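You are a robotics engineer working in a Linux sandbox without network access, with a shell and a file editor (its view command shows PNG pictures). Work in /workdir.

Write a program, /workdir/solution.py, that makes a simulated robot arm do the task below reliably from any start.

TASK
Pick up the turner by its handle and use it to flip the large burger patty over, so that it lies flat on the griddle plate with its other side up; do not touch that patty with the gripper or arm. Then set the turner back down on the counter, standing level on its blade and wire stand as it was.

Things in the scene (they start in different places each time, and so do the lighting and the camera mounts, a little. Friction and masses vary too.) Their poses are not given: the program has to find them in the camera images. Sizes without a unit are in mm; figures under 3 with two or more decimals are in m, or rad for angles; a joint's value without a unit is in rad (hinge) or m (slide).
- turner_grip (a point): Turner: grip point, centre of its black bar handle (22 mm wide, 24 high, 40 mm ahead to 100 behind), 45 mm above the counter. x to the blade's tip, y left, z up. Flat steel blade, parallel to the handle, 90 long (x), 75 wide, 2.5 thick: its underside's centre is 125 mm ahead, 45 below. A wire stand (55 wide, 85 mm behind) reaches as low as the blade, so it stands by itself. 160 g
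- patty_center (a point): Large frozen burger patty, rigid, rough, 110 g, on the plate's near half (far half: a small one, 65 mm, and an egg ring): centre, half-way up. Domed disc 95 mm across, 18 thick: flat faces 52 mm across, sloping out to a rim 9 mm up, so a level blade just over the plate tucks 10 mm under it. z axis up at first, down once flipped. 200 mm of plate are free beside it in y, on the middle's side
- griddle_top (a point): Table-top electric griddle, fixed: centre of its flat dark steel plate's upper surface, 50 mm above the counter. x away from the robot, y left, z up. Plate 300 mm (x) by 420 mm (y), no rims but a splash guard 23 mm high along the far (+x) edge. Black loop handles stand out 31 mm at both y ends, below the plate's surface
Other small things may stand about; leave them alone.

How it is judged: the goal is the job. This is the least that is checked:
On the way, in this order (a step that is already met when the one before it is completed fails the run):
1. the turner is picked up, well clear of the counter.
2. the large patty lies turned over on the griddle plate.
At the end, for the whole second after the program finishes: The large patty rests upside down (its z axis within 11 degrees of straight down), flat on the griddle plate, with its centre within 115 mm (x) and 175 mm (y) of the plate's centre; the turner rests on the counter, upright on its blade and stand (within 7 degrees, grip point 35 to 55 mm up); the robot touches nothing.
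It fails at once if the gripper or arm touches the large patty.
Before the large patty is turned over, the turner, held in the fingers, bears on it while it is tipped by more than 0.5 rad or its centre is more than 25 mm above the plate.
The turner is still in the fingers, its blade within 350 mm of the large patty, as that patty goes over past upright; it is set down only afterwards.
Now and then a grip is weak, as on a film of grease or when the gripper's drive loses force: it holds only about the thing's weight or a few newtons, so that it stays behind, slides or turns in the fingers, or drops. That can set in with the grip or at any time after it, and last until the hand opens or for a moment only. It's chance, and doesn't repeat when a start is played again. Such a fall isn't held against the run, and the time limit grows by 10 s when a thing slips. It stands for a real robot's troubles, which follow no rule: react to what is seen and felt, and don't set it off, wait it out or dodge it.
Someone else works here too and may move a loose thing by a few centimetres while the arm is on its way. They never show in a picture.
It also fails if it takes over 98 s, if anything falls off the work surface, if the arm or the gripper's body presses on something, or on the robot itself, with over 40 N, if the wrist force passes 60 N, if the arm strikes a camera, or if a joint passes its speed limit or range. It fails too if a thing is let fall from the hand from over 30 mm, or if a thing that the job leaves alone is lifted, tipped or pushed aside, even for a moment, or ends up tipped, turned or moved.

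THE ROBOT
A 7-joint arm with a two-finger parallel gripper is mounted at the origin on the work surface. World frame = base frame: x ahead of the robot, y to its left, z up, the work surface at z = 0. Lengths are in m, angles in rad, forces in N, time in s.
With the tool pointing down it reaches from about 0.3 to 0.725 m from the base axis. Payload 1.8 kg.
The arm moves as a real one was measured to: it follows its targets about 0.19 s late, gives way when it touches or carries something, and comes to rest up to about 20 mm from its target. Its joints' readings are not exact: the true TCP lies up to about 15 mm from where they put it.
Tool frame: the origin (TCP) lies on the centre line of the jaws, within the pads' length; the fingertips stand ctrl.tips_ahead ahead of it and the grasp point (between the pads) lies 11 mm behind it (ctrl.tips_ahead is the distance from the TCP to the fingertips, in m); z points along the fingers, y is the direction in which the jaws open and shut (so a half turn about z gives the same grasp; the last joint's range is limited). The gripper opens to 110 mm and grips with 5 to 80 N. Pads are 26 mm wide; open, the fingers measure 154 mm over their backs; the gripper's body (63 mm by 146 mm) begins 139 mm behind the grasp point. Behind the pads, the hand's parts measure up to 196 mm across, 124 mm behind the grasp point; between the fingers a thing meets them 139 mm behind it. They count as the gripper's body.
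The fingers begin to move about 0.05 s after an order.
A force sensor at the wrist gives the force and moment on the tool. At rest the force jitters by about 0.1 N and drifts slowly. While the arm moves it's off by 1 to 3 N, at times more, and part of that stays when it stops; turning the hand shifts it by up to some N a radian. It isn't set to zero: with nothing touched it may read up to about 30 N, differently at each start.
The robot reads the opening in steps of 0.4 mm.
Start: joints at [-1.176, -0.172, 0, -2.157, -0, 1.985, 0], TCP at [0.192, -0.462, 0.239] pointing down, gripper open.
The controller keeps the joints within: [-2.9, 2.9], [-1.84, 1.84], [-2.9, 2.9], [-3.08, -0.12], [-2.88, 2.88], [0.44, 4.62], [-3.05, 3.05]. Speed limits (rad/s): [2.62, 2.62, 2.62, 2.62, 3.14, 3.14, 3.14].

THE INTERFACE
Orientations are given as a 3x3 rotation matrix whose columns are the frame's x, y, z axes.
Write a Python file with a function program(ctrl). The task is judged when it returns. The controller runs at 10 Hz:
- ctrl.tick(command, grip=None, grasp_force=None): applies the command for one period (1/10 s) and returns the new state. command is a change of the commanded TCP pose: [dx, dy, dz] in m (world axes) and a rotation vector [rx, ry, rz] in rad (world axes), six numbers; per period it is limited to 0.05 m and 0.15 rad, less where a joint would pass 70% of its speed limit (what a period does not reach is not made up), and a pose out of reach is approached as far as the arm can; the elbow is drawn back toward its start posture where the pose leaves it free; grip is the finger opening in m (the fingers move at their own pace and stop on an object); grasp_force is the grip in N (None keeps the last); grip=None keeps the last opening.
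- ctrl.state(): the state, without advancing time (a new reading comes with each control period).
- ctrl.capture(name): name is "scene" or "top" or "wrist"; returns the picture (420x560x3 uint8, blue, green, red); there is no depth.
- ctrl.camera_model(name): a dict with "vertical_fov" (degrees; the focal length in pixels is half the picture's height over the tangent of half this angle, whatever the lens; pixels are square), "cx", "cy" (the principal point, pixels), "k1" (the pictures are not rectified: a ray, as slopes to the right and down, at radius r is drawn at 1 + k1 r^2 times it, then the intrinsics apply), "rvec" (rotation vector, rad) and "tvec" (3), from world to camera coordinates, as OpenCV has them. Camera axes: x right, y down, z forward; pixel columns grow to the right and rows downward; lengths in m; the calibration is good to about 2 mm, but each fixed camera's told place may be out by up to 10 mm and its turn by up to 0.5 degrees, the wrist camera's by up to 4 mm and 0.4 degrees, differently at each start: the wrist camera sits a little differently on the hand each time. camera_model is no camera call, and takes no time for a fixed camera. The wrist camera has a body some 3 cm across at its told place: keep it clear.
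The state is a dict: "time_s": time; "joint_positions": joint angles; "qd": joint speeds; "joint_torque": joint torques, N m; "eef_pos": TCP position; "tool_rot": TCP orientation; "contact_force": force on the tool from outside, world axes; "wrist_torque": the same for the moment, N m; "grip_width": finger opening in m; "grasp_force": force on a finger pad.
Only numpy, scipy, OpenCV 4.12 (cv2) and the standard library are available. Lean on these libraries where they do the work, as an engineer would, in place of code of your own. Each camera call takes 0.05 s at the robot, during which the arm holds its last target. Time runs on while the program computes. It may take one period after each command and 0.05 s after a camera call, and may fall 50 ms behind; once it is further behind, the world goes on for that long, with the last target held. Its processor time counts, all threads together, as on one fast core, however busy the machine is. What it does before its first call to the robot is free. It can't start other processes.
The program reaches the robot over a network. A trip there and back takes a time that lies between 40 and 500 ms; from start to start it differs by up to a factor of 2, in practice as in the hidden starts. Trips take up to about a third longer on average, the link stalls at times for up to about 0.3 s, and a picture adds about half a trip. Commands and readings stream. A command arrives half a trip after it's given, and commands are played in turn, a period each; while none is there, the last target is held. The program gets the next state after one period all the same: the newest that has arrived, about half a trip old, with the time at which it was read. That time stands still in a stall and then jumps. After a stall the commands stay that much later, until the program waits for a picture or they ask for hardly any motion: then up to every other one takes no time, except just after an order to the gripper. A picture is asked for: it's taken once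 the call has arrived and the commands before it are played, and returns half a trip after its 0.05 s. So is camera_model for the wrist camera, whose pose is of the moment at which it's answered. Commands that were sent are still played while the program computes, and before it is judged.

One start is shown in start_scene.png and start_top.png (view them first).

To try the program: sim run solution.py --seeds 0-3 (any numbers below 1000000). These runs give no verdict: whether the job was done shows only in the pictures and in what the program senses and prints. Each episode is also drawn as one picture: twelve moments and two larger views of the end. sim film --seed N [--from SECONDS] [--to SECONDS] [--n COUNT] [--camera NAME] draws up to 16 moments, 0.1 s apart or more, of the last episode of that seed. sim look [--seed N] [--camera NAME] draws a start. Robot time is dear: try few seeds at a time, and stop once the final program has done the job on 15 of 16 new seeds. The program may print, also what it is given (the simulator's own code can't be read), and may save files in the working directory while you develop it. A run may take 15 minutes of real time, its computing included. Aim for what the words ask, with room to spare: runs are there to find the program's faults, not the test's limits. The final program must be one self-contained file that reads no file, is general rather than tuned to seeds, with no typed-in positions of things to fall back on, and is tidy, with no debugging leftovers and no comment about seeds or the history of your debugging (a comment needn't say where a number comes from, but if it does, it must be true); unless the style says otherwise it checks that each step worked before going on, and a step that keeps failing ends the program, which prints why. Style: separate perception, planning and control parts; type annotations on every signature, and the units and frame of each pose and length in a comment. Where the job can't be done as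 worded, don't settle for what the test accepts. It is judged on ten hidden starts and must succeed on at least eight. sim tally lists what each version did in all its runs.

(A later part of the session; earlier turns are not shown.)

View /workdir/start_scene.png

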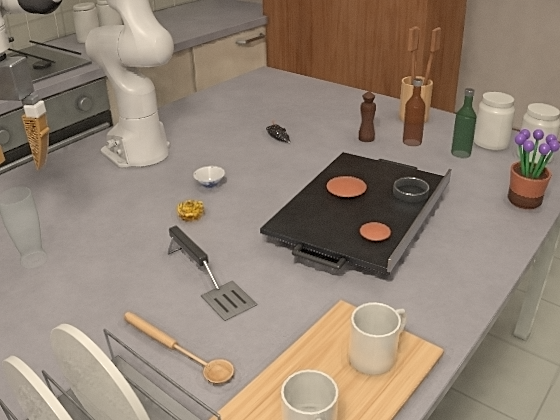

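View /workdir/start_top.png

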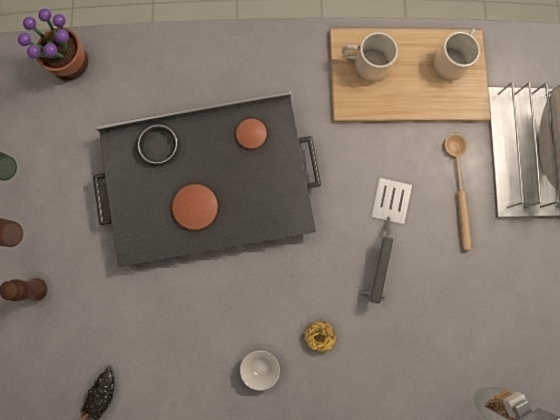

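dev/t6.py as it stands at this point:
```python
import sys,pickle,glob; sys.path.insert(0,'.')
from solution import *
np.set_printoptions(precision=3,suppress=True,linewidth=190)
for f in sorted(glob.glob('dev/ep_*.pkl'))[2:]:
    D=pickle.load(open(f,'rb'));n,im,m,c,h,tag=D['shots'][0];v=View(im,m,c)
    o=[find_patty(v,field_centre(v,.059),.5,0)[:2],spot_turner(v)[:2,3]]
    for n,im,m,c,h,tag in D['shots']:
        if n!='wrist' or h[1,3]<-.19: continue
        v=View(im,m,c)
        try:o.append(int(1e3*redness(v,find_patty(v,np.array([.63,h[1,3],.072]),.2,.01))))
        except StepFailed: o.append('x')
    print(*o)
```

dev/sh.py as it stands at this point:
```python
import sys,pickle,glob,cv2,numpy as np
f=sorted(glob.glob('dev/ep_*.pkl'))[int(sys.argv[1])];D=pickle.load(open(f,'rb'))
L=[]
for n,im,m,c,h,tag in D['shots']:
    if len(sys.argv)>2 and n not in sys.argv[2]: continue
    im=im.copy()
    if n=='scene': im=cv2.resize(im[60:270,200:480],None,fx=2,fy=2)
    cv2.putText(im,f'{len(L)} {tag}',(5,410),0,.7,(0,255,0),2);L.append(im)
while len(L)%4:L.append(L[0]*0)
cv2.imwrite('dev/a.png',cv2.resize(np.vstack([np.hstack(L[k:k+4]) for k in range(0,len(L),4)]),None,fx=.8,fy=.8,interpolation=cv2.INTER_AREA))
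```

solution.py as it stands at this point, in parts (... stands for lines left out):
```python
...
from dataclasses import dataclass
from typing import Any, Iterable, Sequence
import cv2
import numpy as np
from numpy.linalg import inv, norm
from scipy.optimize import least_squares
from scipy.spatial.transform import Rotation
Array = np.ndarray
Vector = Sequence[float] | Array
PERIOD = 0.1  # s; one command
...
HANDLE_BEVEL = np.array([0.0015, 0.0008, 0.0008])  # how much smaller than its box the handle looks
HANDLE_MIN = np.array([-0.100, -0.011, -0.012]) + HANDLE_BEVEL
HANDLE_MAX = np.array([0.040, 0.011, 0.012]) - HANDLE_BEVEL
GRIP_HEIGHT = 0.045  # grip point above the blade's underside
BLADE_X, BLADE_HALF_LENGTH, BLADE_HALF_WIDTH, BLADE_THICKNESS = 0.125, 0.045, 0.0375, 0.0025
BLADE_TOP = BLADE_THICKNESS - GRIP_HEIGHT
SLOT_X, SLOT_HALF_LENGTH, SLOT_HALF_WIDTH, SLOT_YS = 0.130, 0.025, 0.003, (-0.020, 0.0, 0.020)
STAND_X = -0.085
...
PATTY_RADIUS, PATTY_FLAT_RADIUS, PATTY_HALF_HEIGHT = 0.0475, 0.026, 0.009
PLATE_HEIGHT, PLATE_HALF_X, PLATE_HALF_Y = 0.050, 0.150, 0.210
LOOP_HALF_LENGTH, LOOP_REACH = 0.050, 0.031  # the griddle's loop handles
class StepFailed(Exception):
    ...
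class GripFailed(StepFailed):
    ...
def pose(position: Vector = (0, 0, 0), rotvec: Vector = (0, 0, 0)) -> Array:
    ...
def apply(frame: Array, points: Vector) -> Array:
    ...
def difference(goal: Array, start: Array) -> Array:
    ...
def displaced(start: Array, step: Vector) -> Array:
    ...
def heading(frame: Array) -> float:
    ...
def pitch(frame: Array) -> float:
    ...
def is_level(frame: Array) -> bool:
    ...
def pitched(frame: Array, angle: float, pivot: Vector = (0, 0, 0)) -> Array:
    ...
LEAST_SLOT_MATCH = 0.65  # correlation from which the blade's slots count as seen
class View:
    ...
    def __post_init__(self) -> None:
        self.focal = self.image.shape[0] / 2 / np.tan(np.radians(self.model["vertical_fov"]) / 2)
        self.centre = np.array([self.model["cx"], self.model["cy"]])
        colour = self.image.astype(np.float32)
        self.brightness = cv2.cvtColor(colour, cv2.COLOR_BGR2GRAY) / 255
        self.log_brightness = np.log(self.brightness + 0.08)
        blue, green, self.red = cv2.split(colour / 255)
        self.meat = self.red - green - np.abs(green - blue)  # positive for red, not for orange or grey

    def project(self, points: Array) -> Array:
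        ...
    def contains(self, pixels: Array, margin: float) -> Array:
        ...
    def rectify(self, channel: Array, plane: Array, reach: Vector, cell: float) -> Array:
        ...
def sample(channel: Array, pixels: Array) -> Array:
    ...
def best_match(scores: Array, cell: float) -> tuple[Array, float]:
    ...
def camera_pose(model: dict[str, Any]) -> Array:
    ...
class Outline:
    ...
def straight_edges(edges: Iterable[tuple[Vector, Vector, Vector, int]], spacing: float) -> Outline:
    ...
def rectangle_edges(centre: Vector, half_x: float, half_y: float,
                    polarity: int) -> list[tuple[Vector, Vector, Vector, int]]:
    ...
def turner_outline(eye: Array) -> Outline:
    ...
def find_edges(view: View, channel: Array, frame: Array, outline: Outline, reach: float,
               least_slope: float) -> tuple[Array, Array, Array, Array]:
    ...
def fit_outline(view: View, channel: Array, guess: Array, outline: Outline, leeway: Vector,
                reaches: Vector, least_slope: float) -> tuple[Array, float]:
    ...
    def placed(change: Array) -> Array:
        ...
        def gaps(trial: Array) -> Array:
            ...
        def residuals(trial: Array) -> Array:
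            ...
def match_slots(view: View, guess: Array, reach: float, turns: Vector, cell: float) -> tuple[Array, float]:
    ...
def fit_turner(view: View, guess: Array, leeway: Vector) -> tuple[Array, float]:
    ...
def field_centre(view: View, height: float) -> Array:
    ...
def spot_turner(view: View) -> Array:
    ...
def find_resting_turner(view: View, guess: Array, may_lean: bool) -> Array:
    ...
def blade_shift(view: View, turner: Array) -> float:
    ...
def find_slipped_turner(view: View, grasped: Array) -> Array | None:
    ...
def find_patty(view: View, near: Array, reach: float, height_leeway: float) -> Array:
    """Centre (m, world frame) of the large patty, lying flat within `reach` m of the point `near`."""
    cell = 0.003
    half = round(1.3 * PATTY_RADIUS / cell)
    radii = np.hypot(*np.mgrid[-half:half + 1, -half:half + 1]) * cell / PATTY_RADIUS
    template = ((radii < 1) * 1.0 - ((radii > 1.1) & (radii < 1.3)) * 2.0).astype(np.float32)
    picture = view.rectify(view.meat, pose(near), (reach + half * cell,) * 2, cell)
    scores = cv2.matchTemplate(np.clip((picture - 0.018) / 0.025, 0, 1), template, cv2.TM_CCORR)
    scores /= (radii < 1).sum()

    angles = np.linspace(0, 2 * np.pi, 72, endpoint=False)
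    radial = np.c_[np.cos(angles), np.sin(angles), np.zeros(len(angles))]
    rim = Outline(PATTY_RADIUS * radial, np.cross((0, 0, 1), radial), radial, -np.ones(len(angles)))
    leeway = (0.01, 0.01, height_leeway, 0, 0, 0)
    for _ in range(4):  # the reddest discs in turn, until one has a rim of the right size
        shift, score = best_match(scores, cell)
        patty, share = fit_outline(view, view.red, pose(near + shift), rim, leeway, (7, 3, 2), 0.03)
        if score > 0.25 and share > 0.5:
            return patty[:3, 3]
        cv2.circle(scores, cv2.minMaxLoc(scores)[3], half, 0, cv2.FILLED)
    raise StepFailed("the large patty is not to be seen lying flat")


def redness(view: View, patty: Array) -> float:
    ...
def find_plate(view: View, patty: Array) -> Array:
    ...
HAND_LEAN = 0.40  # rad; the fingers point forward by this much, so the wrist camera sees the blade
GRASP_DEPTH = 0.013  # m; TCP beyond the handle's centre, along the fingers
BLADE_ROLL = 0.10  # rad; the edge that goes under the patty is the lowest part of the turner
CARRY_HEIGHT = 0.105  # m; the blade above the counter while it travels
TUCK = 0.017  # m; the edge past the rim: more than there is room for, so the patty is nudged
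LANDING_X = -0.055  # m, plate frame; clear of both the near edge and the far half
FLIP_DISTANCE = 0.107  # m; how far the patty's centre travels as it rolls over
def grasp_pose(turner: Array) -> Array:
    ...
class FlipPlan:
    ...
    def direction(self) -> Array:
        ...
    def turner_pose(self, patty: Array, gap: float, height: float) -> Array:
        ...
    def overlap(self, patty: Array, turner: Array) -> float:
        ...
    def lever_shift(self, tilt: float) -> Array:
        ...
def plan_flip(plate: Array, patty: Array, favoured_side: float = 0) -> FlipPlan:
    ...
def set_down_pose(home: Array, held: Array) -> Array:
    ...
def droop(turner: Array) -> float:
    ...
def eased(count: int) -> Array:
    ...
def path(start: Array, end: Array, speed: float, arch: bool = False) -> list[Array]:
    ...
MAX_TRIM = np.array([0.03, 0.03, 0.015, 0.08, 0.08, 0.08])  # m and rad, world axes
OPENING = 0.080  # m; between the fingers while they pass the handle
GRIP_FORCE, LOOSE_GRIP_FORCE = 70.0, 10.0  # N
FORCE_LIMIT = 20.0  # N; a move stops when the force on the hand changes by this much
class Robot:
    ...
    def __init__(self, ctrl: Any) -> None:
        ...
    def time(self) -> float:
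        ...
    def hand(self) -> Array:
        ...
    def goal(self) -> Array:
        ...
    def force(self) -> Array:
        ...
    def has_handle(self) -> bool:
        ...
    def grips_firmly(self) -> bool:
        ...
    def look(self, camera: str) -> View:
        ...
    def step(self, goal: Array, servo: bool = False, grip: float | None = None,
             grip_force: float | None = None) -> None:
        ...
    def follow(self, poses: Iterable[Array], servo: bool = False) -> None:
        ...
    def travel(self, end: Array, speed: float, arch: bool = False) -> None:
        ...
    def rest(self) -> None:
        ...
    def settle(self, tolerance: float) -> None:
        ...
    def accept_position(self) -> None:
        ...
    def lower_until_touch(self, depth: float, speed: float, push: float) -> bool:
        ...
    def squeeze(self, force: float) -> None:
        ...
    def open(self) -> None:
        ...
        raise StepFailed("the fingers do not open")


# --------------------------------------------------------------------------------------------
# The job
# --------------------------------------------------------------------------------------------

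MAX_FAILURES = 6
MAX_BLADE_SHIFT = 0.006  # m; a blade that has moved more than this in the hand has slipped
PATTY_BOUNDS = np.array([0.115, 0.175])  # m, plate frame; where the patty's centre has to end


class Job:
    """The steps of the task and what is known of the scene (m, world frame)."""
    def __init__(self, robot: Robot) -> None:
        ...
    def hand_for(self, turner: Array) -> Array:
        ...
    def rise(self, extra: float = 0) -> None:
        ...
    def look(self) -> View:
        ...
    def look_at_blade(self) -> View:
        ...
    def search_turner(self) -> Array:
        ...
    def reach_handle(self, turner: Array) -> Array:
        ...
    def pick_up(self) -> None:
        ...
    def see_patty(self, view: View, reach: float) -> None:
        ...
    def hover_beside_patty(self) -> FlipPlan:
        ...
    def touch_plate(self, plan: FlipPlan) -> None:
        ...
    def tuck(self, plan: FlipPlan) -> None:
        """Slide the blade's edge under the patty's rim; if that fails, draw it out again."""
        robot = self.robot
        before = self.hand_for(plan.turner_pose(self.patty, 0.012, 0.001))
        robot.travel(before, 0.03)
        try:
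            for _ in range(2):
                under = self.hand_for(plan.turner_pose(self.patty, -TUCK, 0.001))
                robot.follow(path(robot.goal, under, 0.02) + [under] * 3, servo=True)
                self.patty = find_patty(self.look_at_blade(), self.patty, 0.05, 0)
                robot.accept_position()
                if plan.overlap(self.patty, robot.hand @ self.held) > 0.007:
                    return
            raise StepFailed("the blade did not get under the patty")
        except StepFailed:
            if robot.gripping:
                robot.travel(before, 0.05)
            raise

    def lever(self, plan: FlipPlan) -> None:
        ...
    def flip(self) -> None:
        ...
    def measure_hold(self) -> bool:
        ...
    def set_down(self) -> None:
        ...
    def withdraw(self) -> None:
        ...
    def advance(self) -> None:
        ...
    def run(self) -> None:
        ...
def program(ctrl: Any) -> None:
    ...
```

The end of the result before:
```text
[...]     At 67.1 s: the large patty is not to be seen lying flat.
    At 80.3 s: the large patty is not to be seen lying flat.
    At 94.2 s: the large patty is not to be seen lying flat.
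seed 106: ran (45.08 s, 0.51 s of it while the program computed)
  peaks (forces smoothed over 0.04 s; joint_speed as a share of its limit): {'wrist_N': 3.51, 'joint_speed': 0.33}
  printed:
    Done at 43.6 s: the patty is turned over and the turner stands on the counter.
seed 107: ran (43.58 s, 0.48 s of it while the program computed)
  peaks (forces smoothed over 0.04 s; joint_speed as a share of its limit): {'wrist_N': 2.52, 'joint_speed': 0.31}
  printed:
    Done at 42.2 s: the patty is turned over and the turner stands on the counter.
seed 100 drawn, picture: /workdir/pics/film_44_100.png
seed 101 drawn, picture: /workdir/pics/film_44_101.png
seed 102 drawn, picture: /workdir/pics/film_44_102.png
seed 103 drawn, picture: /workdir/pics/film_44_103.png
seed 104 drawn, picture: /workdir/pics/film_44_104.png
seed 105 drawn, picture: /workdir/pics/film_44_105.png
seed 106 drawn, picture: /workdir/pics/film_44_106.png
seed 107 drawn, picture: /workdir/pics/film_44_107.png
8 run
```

```bash
cd /workdir; (sed 's/^MAX_FAILURES = 6/MAX_FAILURES = 1/' solution.py; cat dev/hook.py) > dev/x.py; sim run dev/x.py --seeds 105; python3 dev/sh.py -1 wrist
cat > dev/t7.py <<'E'
import sys,pickle,glob; sys.path.insert(0,'.')
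import solution as S
from solution import *
np.set_printoptions(precision=3,suppress=True,linewidth=190)
fo=S.fit_outline;sh=[]
def g(*a):
    r=fo(*a);sh.append(round(r[1],2));return r
S.fit_outline=g
for f in sorted(glob.glob('dev/ep_*.pkl'))[2:]:
    D=pickle.load(open(f,'rb'));o=[]
    for n,im,m,c,h,tag in D['shots']:
        if n!='wrist' or h[1,3]<-.19: continue
        v=View(im,m,c);sh.clear()
        try:p=find_patty(v,np.array([.63,h[1,3],.072]),.2,.01)
        except StepFailed: o.append('x');continue
        a=sh[-1]
        if h[2,3]<.104:
            z=(h@inv(grasp_pose(np.eye(4))))[2,3]-.045-.004+.009-.001;sh.clear()
            try:find_patty(v,np.r_[p[:2],z],.05,0)
            except StepFailed: pass
            a=f'[tuck {a} fixed {sh[0]} dz {1e3*(p[2]-z):.1f}]'
        o.append(a)
    print(*o)
E
python3 dev/t7.py
```

View /workdir/dev/a.png

```text
seed 105: ran (41.34 s, 0.46 s of it while the program computed)
  peaks (forces smoothed over 0.04 s; joint_speed as a share of its limit): {'wrist_N': 2.91, 'joint_speed': 0.43}; upsets: ['turner was moved 29 mm at 4.3 s']
  printed:
    At 27.5 s: the large patty is not to be seen lying flat.
    GIVE UP too many steps failed
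    lag 6 patty [-0.066 -0.057] -> [-0.0679 -0.0707] P=[644. 113.  59.] bs=0.0 bs=0.0 P=[644.  95.  67.] redness=138.6 bs=1.0 P=[642.  99.  67.] redness=137.7 overlap=-23.9 bs=1.0 bs=1.0
    force [0, 70] q4 -2.730737104414587
seed 105 drawn, picture: /workdir/pics/film_45_105.png
1 run
0.99 0.99 [tuck 0.9 fixed 0.6 dz 4.7] 0.99
0.86 0.99 [tuck 0.72 fixed 0.67 dz -1.2] 0.9
0.85 0.96 [tuck 0.79 fixed 0.53 dz 3.2] 0.85
0.96 0.96 [tuck 0.92 fixed 0.62 dz 3.7] 0.92
0.97 0.97 [tuck 0.83 fixed 0.79 dz 1.3] 0.93
1.0 0.99 [tuck 0.86 fixed 0.86 dz 0.5] 0.89
1.0 0.97 [tuck 0.82 fixed 0.62 dz 3.0] 0.83
1.0 0.97 [tuck 0.83 fixed 0.67 dz 2.3] 0.94
1.0 1.0 [tuck 0.85 fixed 0.44 dz 7.0] 0.74
0.99 0.96 0.75 0.88
0.75 0.81 [tuck 0.68 fixed 0.58 dz -1.9] 1.0 0.99 [tuck 0.78 fixed 0.78 dz 0.8] 1.0
1.0 0.97 [tuck 0.99 fixed 0.44 dz 7.7] 1.0 1.0 0.99 [tuck 0.9 fixed 0.61 dz 4.1] 0.89
1.0 1.0 [tuck 0.78 fixed 0.58 dz 5.3] 1.0
1.0 1.0 0.99 [tuck 0.86 fixed 0.51 dz 6.7] 0.9
1.0 0.96 [tuck 0.85 fixed 0.86 dz 0.1] 0.78 1.0 x x x x
1.0 1.0 1.0 1.0 1.0 [tuck 0.78 fixed 0.64 dz 2.4] 0.89
1.0 0.93 x 0.85 0.97 0.94 [tuck 0.83 fixed 0.56 dz 3.4] 0.78
1.0 1.0 [tuck 0.85 fixed 0.82 dz 1.3] x 0.88 0.74 0.99 0.97 [tuck 0.85 fixed 0.61 dz 3.2] 0.81
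0.92 0.93 0.81 0.81
0.83 0.94 [tuck 0.82 fixed 0.69 dz 2.5] 0.81
0.79 [tuck 0.67 fixed 0.6 dz -1.5] x
```

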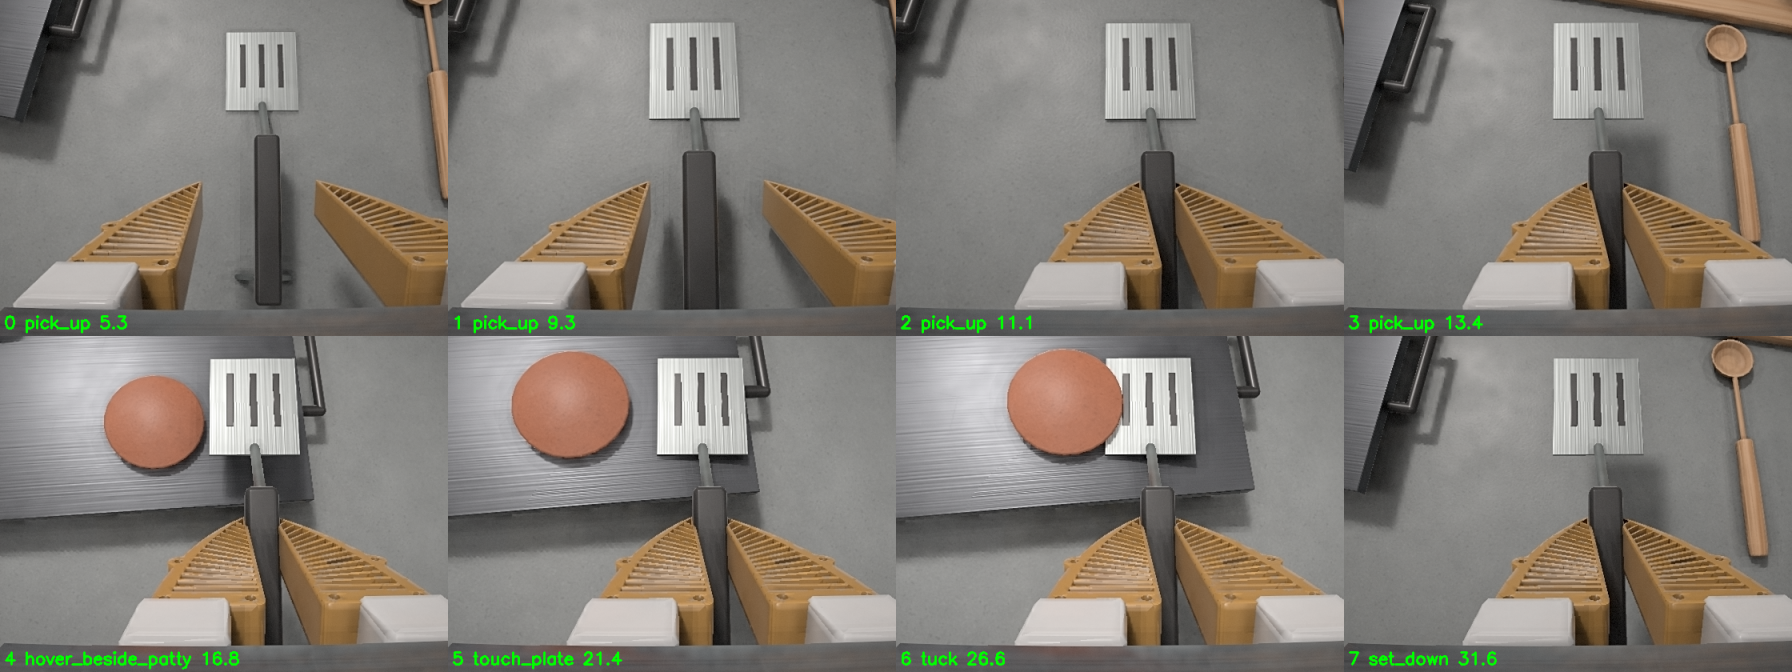

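```bash
cd /workdir; cat > dev/t8.py <<'E'
import sys,pickle,glob; sys.path.insert(0,'.')
import solution as S
from solution import *
np.set_printoptions(precision=2,suppress=True,linewidth=190)
fo=S.fit_outline;sh=[]
def g(*a):
    r=fo(*a);sh.append(r[1]);return r
S.fit_outline=g
res={}
for f in sorted(glob.glob('dev/ep_*.pkl')):
    D=pickle.load(open(f,'rb'))
    for k,(n,im,m,c,h,tag) in enumerate(D['shots']):
        if k and (n!='wrist' or h[1,3]<-.19): continue
        v=View(im,m,c);b,gr,r=cv2.split(im.astype(np.float32)/255)
        for name,ch in dict(red=r,rb=r-b,rg=r-gr,mix=r-.4*b-.4*gr,mix2=r-.5*(b+gr)).items():
            v.red=ch;sh.clear()
            try:p=find_patty(v,np.array([.63,h[1,3],.072]),.2,.01) if k else find_patty(v,field_centre(v,.059),.5,0)
            except StepFailed:p=np.full(3,np.nan)
            res.setdefault(name,[]).append([sh[0],*p,k>0])
R={k:np.array(v) for k,v in res.items()};ok=np.any([np.isfinite(v[:,1]) for v in R.values()],0);print(ok.sum(),len(ok))
for k,v in R.items():
    for w in(0,1):
        s=ok&(v[:,4]==w);d=(v-R['red'])[s,1:4]*1e3
        print(k,w,np.sort(v[s,0])[:8],np.median(v[s,0]).round(2),'dpos',np.nanmean(d,0),np.nanstd(d,0))
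E
python3 dev/t8.py
```

```text
136 146
red 0 [0.17 0.99 1.   1.   1.   1.   1.   1.  ] 1.0 dpos [0. 0. 0.] [0. 0. 0.]
red 1 [0.41 0.5  0.58 0.67 0.67 0.68 0.72 0.72] 0.93 dpos [0. 0. 0.] [0. 0. 0.]
rb 0 [0.17 1.   1.   1.   1.   1.   1.   1.  ] 1.0 dpos [-0.04 -0.01  0.  ] [0.1 0.1 0. ]
rb 1 [0.41 0.72 0.72 0.74 0.78 0.78 0.79 0.81] 1.0 dpos [-0.08 -0.   -0.02] [0.55 0.26 1.3 ]
rg 0 [0.17 1.   1.   1.   1.   1.   1.   1.  ] 1.0 dpos [-0.04  0.    0.  ] [0.11 0.13 0.  ]
rg 1 [0.36 0.69 0.71 0.72 0.74 0.75 0.76 0.78] 1.0 dpos [-0.13  0.01  0.11] [0.55 0.28 1.33]
mix 0 [0.17 1.   1.   1.   1.   1.   1.   1.  ] 1.0 dpos [0.   0.01 0.  ] [0.05 0.06 0.  ]
mix 1 [0.41 0.6  0.6  0.67 0.74 0.74 0.74 0.75] 0.96 dpos [ 0.01  0.   -0.02] [0.32 0.13 0.72]
mix2 0 [0.18 1.   1.   1.   1.   1.   1.   1.  ] 1.0 dpos [-0.04  0.    0.  ] [0.1  0.11 0.  ]
mix2 1 [0.41 0.72 0.72 0.74 0.76 0.78 0.78 0.81] 1.0 dpos [-0.1  -0.    0.03] [0.55 0.26 1.31]
```

```bash
cd /workdir; python3 - <<'E'
s=open('solution.py').read()
def rep(a,b):
    global s
    assert s.count(a)==1,a
    s=s.replace(a,b)
rep('''        blue, green, self.red = cv2.split(colour / 255)
        self.meat = self.red - green''','''        blue, green, red = cv2.split(colour / 255)
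        self.warmth = red - blue  # about zero on steel, whether dark or glaring
        self.meat = red - green''')
rep("fit_outline(view, view.red, pose","fit_outline(view, view.warmth, pose")
rep("for _ in range(4):  # the reddest","for _ in range(6):  # the reddest")
rep('''                self.patty = find_patty(self.look_at_blade(), self.patty, 0.05, 0)
''','''                seen = find_patty(self.look_at_blade(), self.patty, 0.05, 0.01)
                self.patty[:2] = seen[:2]  # the height found by touch is the better one
''')
open('solution.py','w').write(s)
E
python3 dev/t6.py | cut -c1-70 | tail -4;  sim run solution.py --seeds 105 && sim run solution.py --seeds 200-207
```

```text
[0.614 0.023] [ 0.534 -0.299] 179 171 194 x 174 174 181 184 196 58
[0.672 0.244] [ 0.499 -0.288] 172 167 169 59
[0.613 0.187] [ 0.505 -0.348] 148 148 152 58
[0.644 0.113] [ 0.519 -0.293] 139 138 143
seed 105: ran (49.8 s, 0.57 s of it while the program computed)
  peaks (forces smoothed over 0.04 s; joint_speed as a share of its limit): {'wrist_N': 3.11, 'joint_speed': 0.38}; upsets: ['turner was moved 29 mm at 4.3 s']
  printed:
    Done at 48.3 s: the patty is turned over and the turner stands on the counter.
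seed 105 drawn, picture: /workdir/pics/film_46_105.png
1 run
seed 200: ran (83.55 s, 0.78 s of it while the program computed)
  peaks (forces smoothed over 0.04 s; joint_speed as a share of its limit): {'wrist_N': 2.53, 'joint_speed': 0.31}
  printed:
    At 28.8 s: the turner has moved in the fingers.
    Done at 82.1 s: the patty is turned over and the turner stands on the counter.
seed 201: ran (46.31 s, 0.62 s of it while the program computed)
  peaks (forces smoothed over 0.04 s; joint_speed as a share of its limit): {'wrist_N': 5.19, 'joint_speed': 0.23}
  printed:
    Done at 44.8 s: the patty is turned over and the turner stands on the counter.
seed 202: ran (49.06 s, 0.6 s of it while the program computed)
  peaks (forces smoothed over 0.04 s; joint_speed as a share of its limit): {'wrist_N': 4.32, 'joint_speed': 0.29}
  printed:
    Done at 47.5 s: the patty is turned over and the turner stands on the counter.
seed 203: ran (47.42 s, 0.62 s of it while the program computed)
  peaks (forces smoothed over 0.04 s; joint_speed as a share of its limit): {'wrist_N': 4.9, 'joint_speed': 0.28}; upsets: ['turner was moved 23 mm at 4.4 s']
  printed:
    Done at 46.0 s: the patty is turned over and the turner stands on the counter.
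seed 204: ran (48.03 s, 0.6 s of it while the program computed)
  peaks (forces smoothed over 0.04 s; joint_speed as a share of its limit): {'wrist_N': 6.02, 'joint_speed': 0.3}
  printed:
    Done at 46.5 s: the patty is turned over and the turner stands on the counter.
seed 205: ran (46.58 s, 0.62 s of it while the program computed)
  peaks (forces smoothed over 0.04 s; joint_speed as a share of its limit): {'wrist_N': 2.57, 'joint_speed': 0.37}; upsets: ['turner was moved 21 mm at 4.1 s']
  printed:
    Done at 45.1 s: the patty is turned over and the turner stands on the counter.
seed 206: ran (46.5 s, 0.6 s of it while the program computed)
  peaks (forces smoothed over 0.04 s; joint_speed as a share of its limit): {'wrist_N': 5.83, 'joint_speed': 0.22}; upsets: ['turner was moved 22 mm at 4.2 s']
  printed:
    Done at 45.0 s: the patty is turned over and the turner stands on the counter.
seed 207: ran (45.84 s, 0.57 s of it while the program computed)
  peaks (forces smoothed over 0.04 s; joint_speed as a share of its limit): {'wrist_N': 4.95, 'joint_speed': 0.25}; upsets: ['turner was moved 16 mm at 3.4 s']
  printed:
    Done at 44.4 s: the patty is turned over and the turner stands on the counter.
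seed 200 drawn, picture: /workdir/pics/film_54_200.png
seed 201 drawn, picture: /workdir/pics/film_54_201.png
seed 202 drawn, picture: /workdir/pics/film_54_202.png
seed 203 drawn, picture: /workdir/pics/film_54_203.png
seed 204 drawn, picture: /workdir/pics/film_54_204.png
seed 205 drawn, picture: /workdir/pics/film_54_205.png
seed 206 drawn, picture: /workdir/pics/film_54_206.png
seed 207 drawn, picture: /workdir/pics/film_54_207.png
8 run
```

```bash
cd /workdir; sim run solution.py --seeds 208-215 | grep -v drawn; python3 - <<'E'
import cv2,glob,numpy as np
T=[];Sx=[]
for s in range(200,216):
    im=cv2.imread(glob.glob(f'pics/film_*_{s}.png')[0])
    a=np.hstack([im[0:225,0:300],im[450:675,900:1200],cv2.resize(im[675:,600:],(300,225),interpolation=cv2.INTER_AREA)]);cv2.putText(a,str(s),(5,215),0,.7,(0,255,0),2);T.append(a)
cv2.imwrite('dev/a.png',np.vstack([np.hstack(T[k:k+2]) for k in range(0,16,2)]))
E
sim tally | tail -8
```

View /workdir/dev/a.png

View /workdir/pics/film_54_200.png

```text
seed 208: ran (48.37 s, 0.57 s of it while the program computed)
  peaks (forces smoothed over 0.04 s; joint_speed as a share of its limit): {'wrist_N': 4.76, 'joint_speed': 0.25}
  printed:
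    Done at 46.9 s: the patty is turned over and the turner stands on the counter.
seed 209: ran (47.62 s, 0.6 s of it while the program computed)
  peaks (forces smoothed over 0.04 s; joint_speed as a share of its limit): {'wrist_N': 3.27, 'joint_speed': 0.25}
  printed:
    Done at 46.1 s: the patty is turned over and the turner stands on the counter.
seed 210: ran (42.72 s, 0.61 s of it while the program computed)
  peaks (forces smoothed over 0.04 s; joint_speed as a share of its limit): {'wrist_N': 5.14, 'joint_speed': 0.21}; upsets: ['turner was moved 23 mm at 3.3 s']
  printed:
    Done at 41.3 s: the patty is turned over and the turner stands on the counter.
seed 211: ran (54.18 s, 0.72 s of it while the program computed)
  peaks (forces smoothed over 0.04 s; joint_speed as a share of its limit): {'wrist_N': 2.44, 'joint_speed': 0.29}; upsets: ['turner was moved 22 mm at 4.5 s']
  printed:
    At 5.4 s: the wrist camera does not find the turner where it should be.
    Done at 52.6 s: the patty is turned over and the turner stands on the counter.
seed 212: ran (45.73 s, 0.54 s of it while the program computed)
  peaks (forces smoothed over 0.04 s; joint_speed as a share of its limit): {'wrist_N': 2.57, 'joint_speed': 0.38}
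  printed:
    Done at 44.3 s: the patty is turned over and the turner stands on the counter.
seed 213: ran (50.2 s, 0.57 s of it while the program computed)
  peaks (forces smoothed over 0.04 s; joint_speed as a share of its limit): {'wrist_N': 2.58, 'joint_speed': 0.3}
  printed:
    Done at 48.7 s: the patty is turned over and the turner stands on the counter.
seed 214: ran (48.19 s, 0.61 s of it while the program computed)
  peaks (forces smoothed over 0.04 s; joint_speed as a share of its limit): {'wrist_N': 4.07, 'joint_speed': 0.25}; upsets: ['turner was moved 24 mm at 3.9 s']
  printed:
    Done at 46.7 s: the patty is turned over and the turner stands on the counter.
seed 215: ran (41.74 s, 0.56 s of it while the program computed)
  peaks (forces smoothed over 0.04 s; joint_speed as a share of its limit): {'wrist_N': 3.39, 'joint_speed': 0.24}; upsets: ['turner was moved 25 mm at 3.4 s']
  printed:
    Done at 40.3 s: the patty is turned over and the turner stands on the counter.
8 run
version 9, dev/f.py: 1 runs, on seeds 16; peak wrist force 6 N, highest fall 22 mm, largest shift of a thing to be left alone 0 mm
version 10, dev/f.py: 1 runs, on seeds 19; peak wrist force 3 N, highest fall 12 mm, largest shift of a thing to be left alone 0 mm
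version 11, dev/f.py: 1 runs, on seeds 20; peak wrist force 6 N, highest fall 11 mm, largest shift of a thing to be left alone 0 mm
version 12, dev/f.py: 1 runs, on seeds 21; peak wrist force 6 N, highest fall 12 mm, largest shift of a thing to be left alone 0 mm
version 13, dev/f.py: 1 runs, on seeds 22; peak wrist force 4 N, highest fall 10 mm, largest shift of a thing to be left alone 0 mm
version 14, solution.py: 8 runs, on seeds 100-107; peak wrist force 6 N, highest fall 12 mm, largest shift of a thing to be left alone 0 mm
version 15, dev/x.py: 1 runs, on seeds 105; peak wrist force 3 N, highest fall 1 mm, largest shift of a thing to be left alone 0 mm
version 16, solution.py as it stands: 17 runs, on seeds 105,200-215; peak wrist force 6 N, highest fall 12 mm, largest shift of a thing to be left alone 0 mm
```

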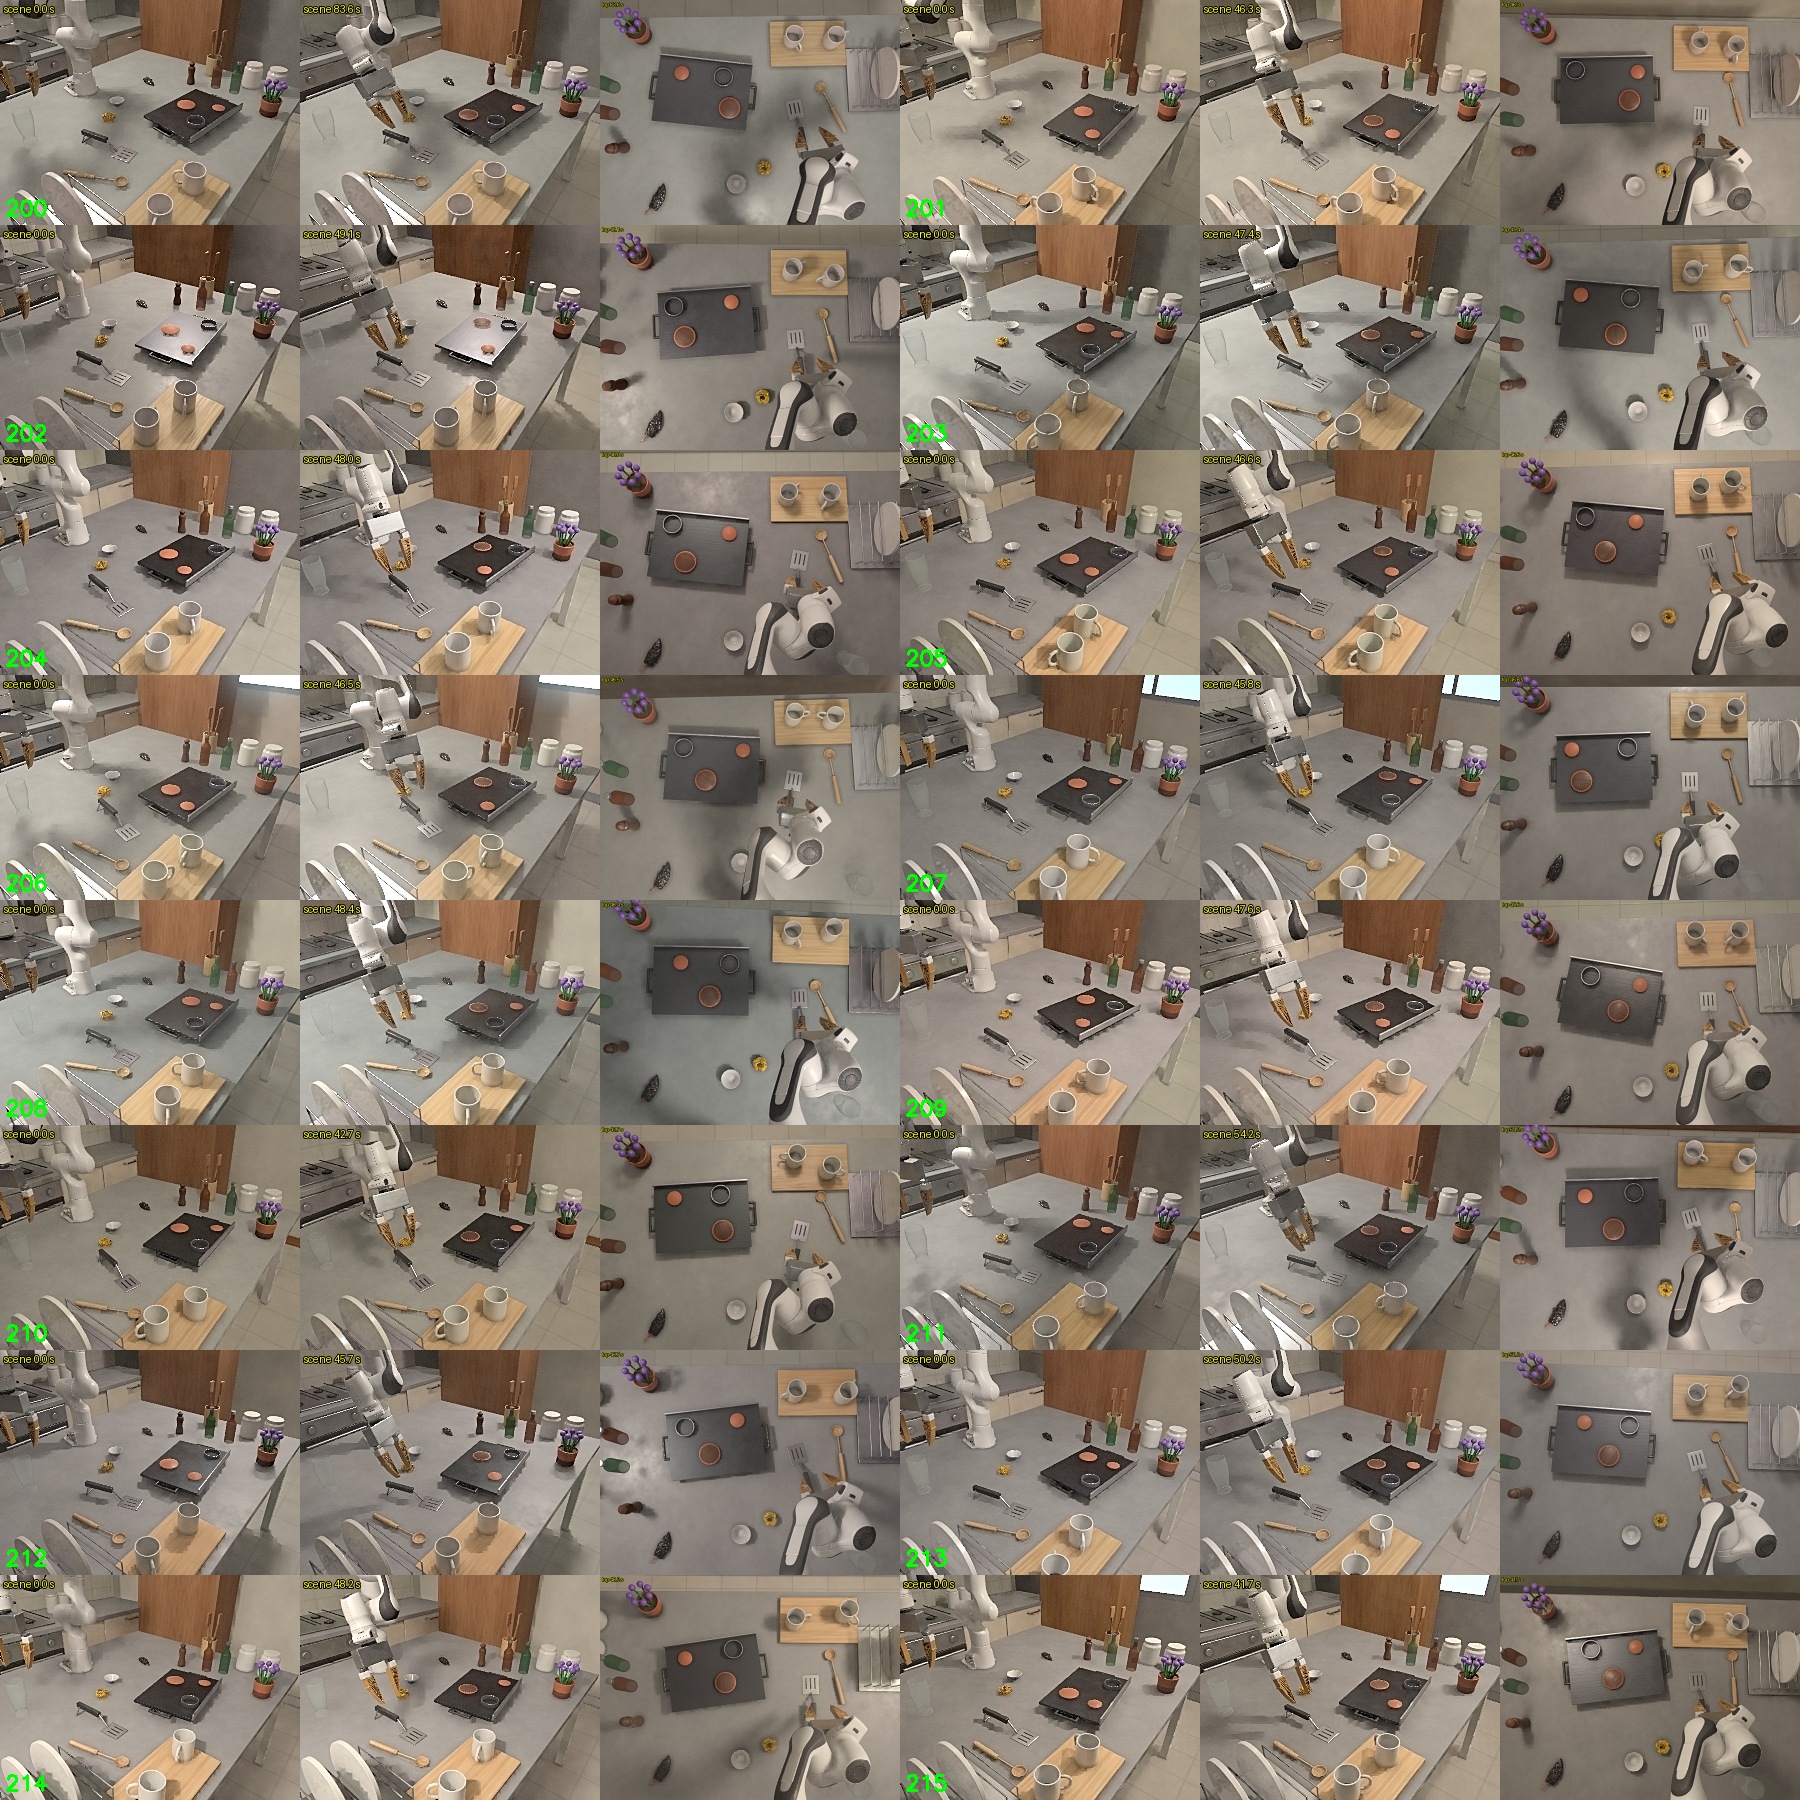

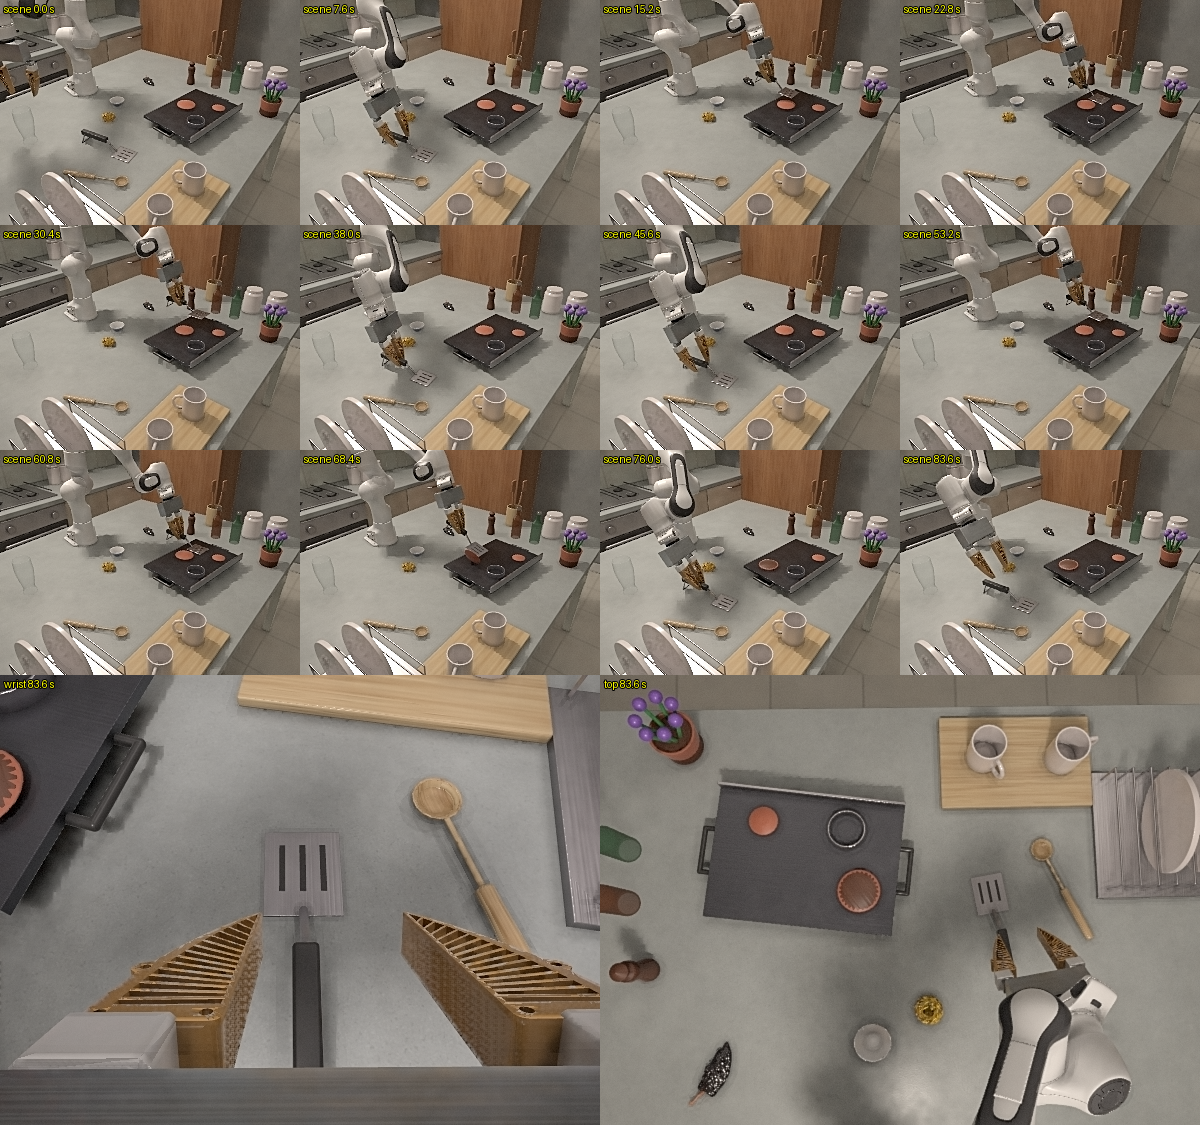

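```bash
cd /workdir; sim tally; python3 - <<'E'
import ast
t=ast.parse(open('solution.py').read())
print([n.name for n in ast.walk(t) if isinstance(n,ast.FunctionDef) and (n.returns is None or any(a.annotation is None and a.arg!='self' for a in n.args.args))])
E
grep -niE "seed|debug|pickle|[^._ ]open\(" solution.py; wc -l solution.py
```

```text
versions 1-4: 20 runs
version 5, dev/x.py: 8 runs, on seeds 8-15; peak wrist force 6 N, highest fall 12 mm, largest shift of a thing to be left alone 0 mm
version 6, dev/f.py: 1 runs, on seeds 16; peak wrist force 4 N, highest fall 12 mm, largest shift of a thing to be left alone 0 mm
version 7, dev/f.py: 1 runs, on seeds 17; peak wrist force 3 N, highest fall 10 mm, largest shift of a thing to be left alone 0 mm
version 8, dev/f.py: 1 runs, on seeds 18; peak wrist force 5 N, highest fall 91 mm, largest shift of a thing to be left alone 0 mm
version 9, dev/f.py: 1 runs, on seeds 16; peak wrist force 6 N, highest fall 22 mm, largest shift of a thing to be left alone 0 mm
version 10, dev/f.py: 1 runs, on seeds 19; peak wrist force 3 N, highest fall 12 mm, largest shift of a thing to be left alone 0 mm
version 11, dev/f.py: 1 runs, on seeds 20; peak wrist force 6 N, highest fall 11 mm, largest shift of a thing to be left alone 0 mm
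version 12, dev/f.py: 1 runs, on seeds 21; peak wrist force 6 N, highest fall 12 mm, largest shift of a thing to be left alone 0 mm
version 13, dev/f.py: 1 runs, on seeds 22; peak wrist force 4 N, highest fall 10 mm, largest shift of a thing to be left alone 0 mm
version 14, solution.py: 8 runs, on seeds 100-107; peak wrist force 6 N, highest fall 12 mm, largest shift of a thing to be left alone 0 mm
version 15, dev/x.py: 1 runs, on seeds 105; peak wrist force 3 N, highest fall 1 mm, largest shift of a thing to be left alone 0 mm
version 16, solution.py as it stands: 17 runs, on seeds 105,200-215; peak wrist force 6 N, highest fall 12 mm, largest shift of a thing to be left alone 0 mm
[]
913 solution.py
```

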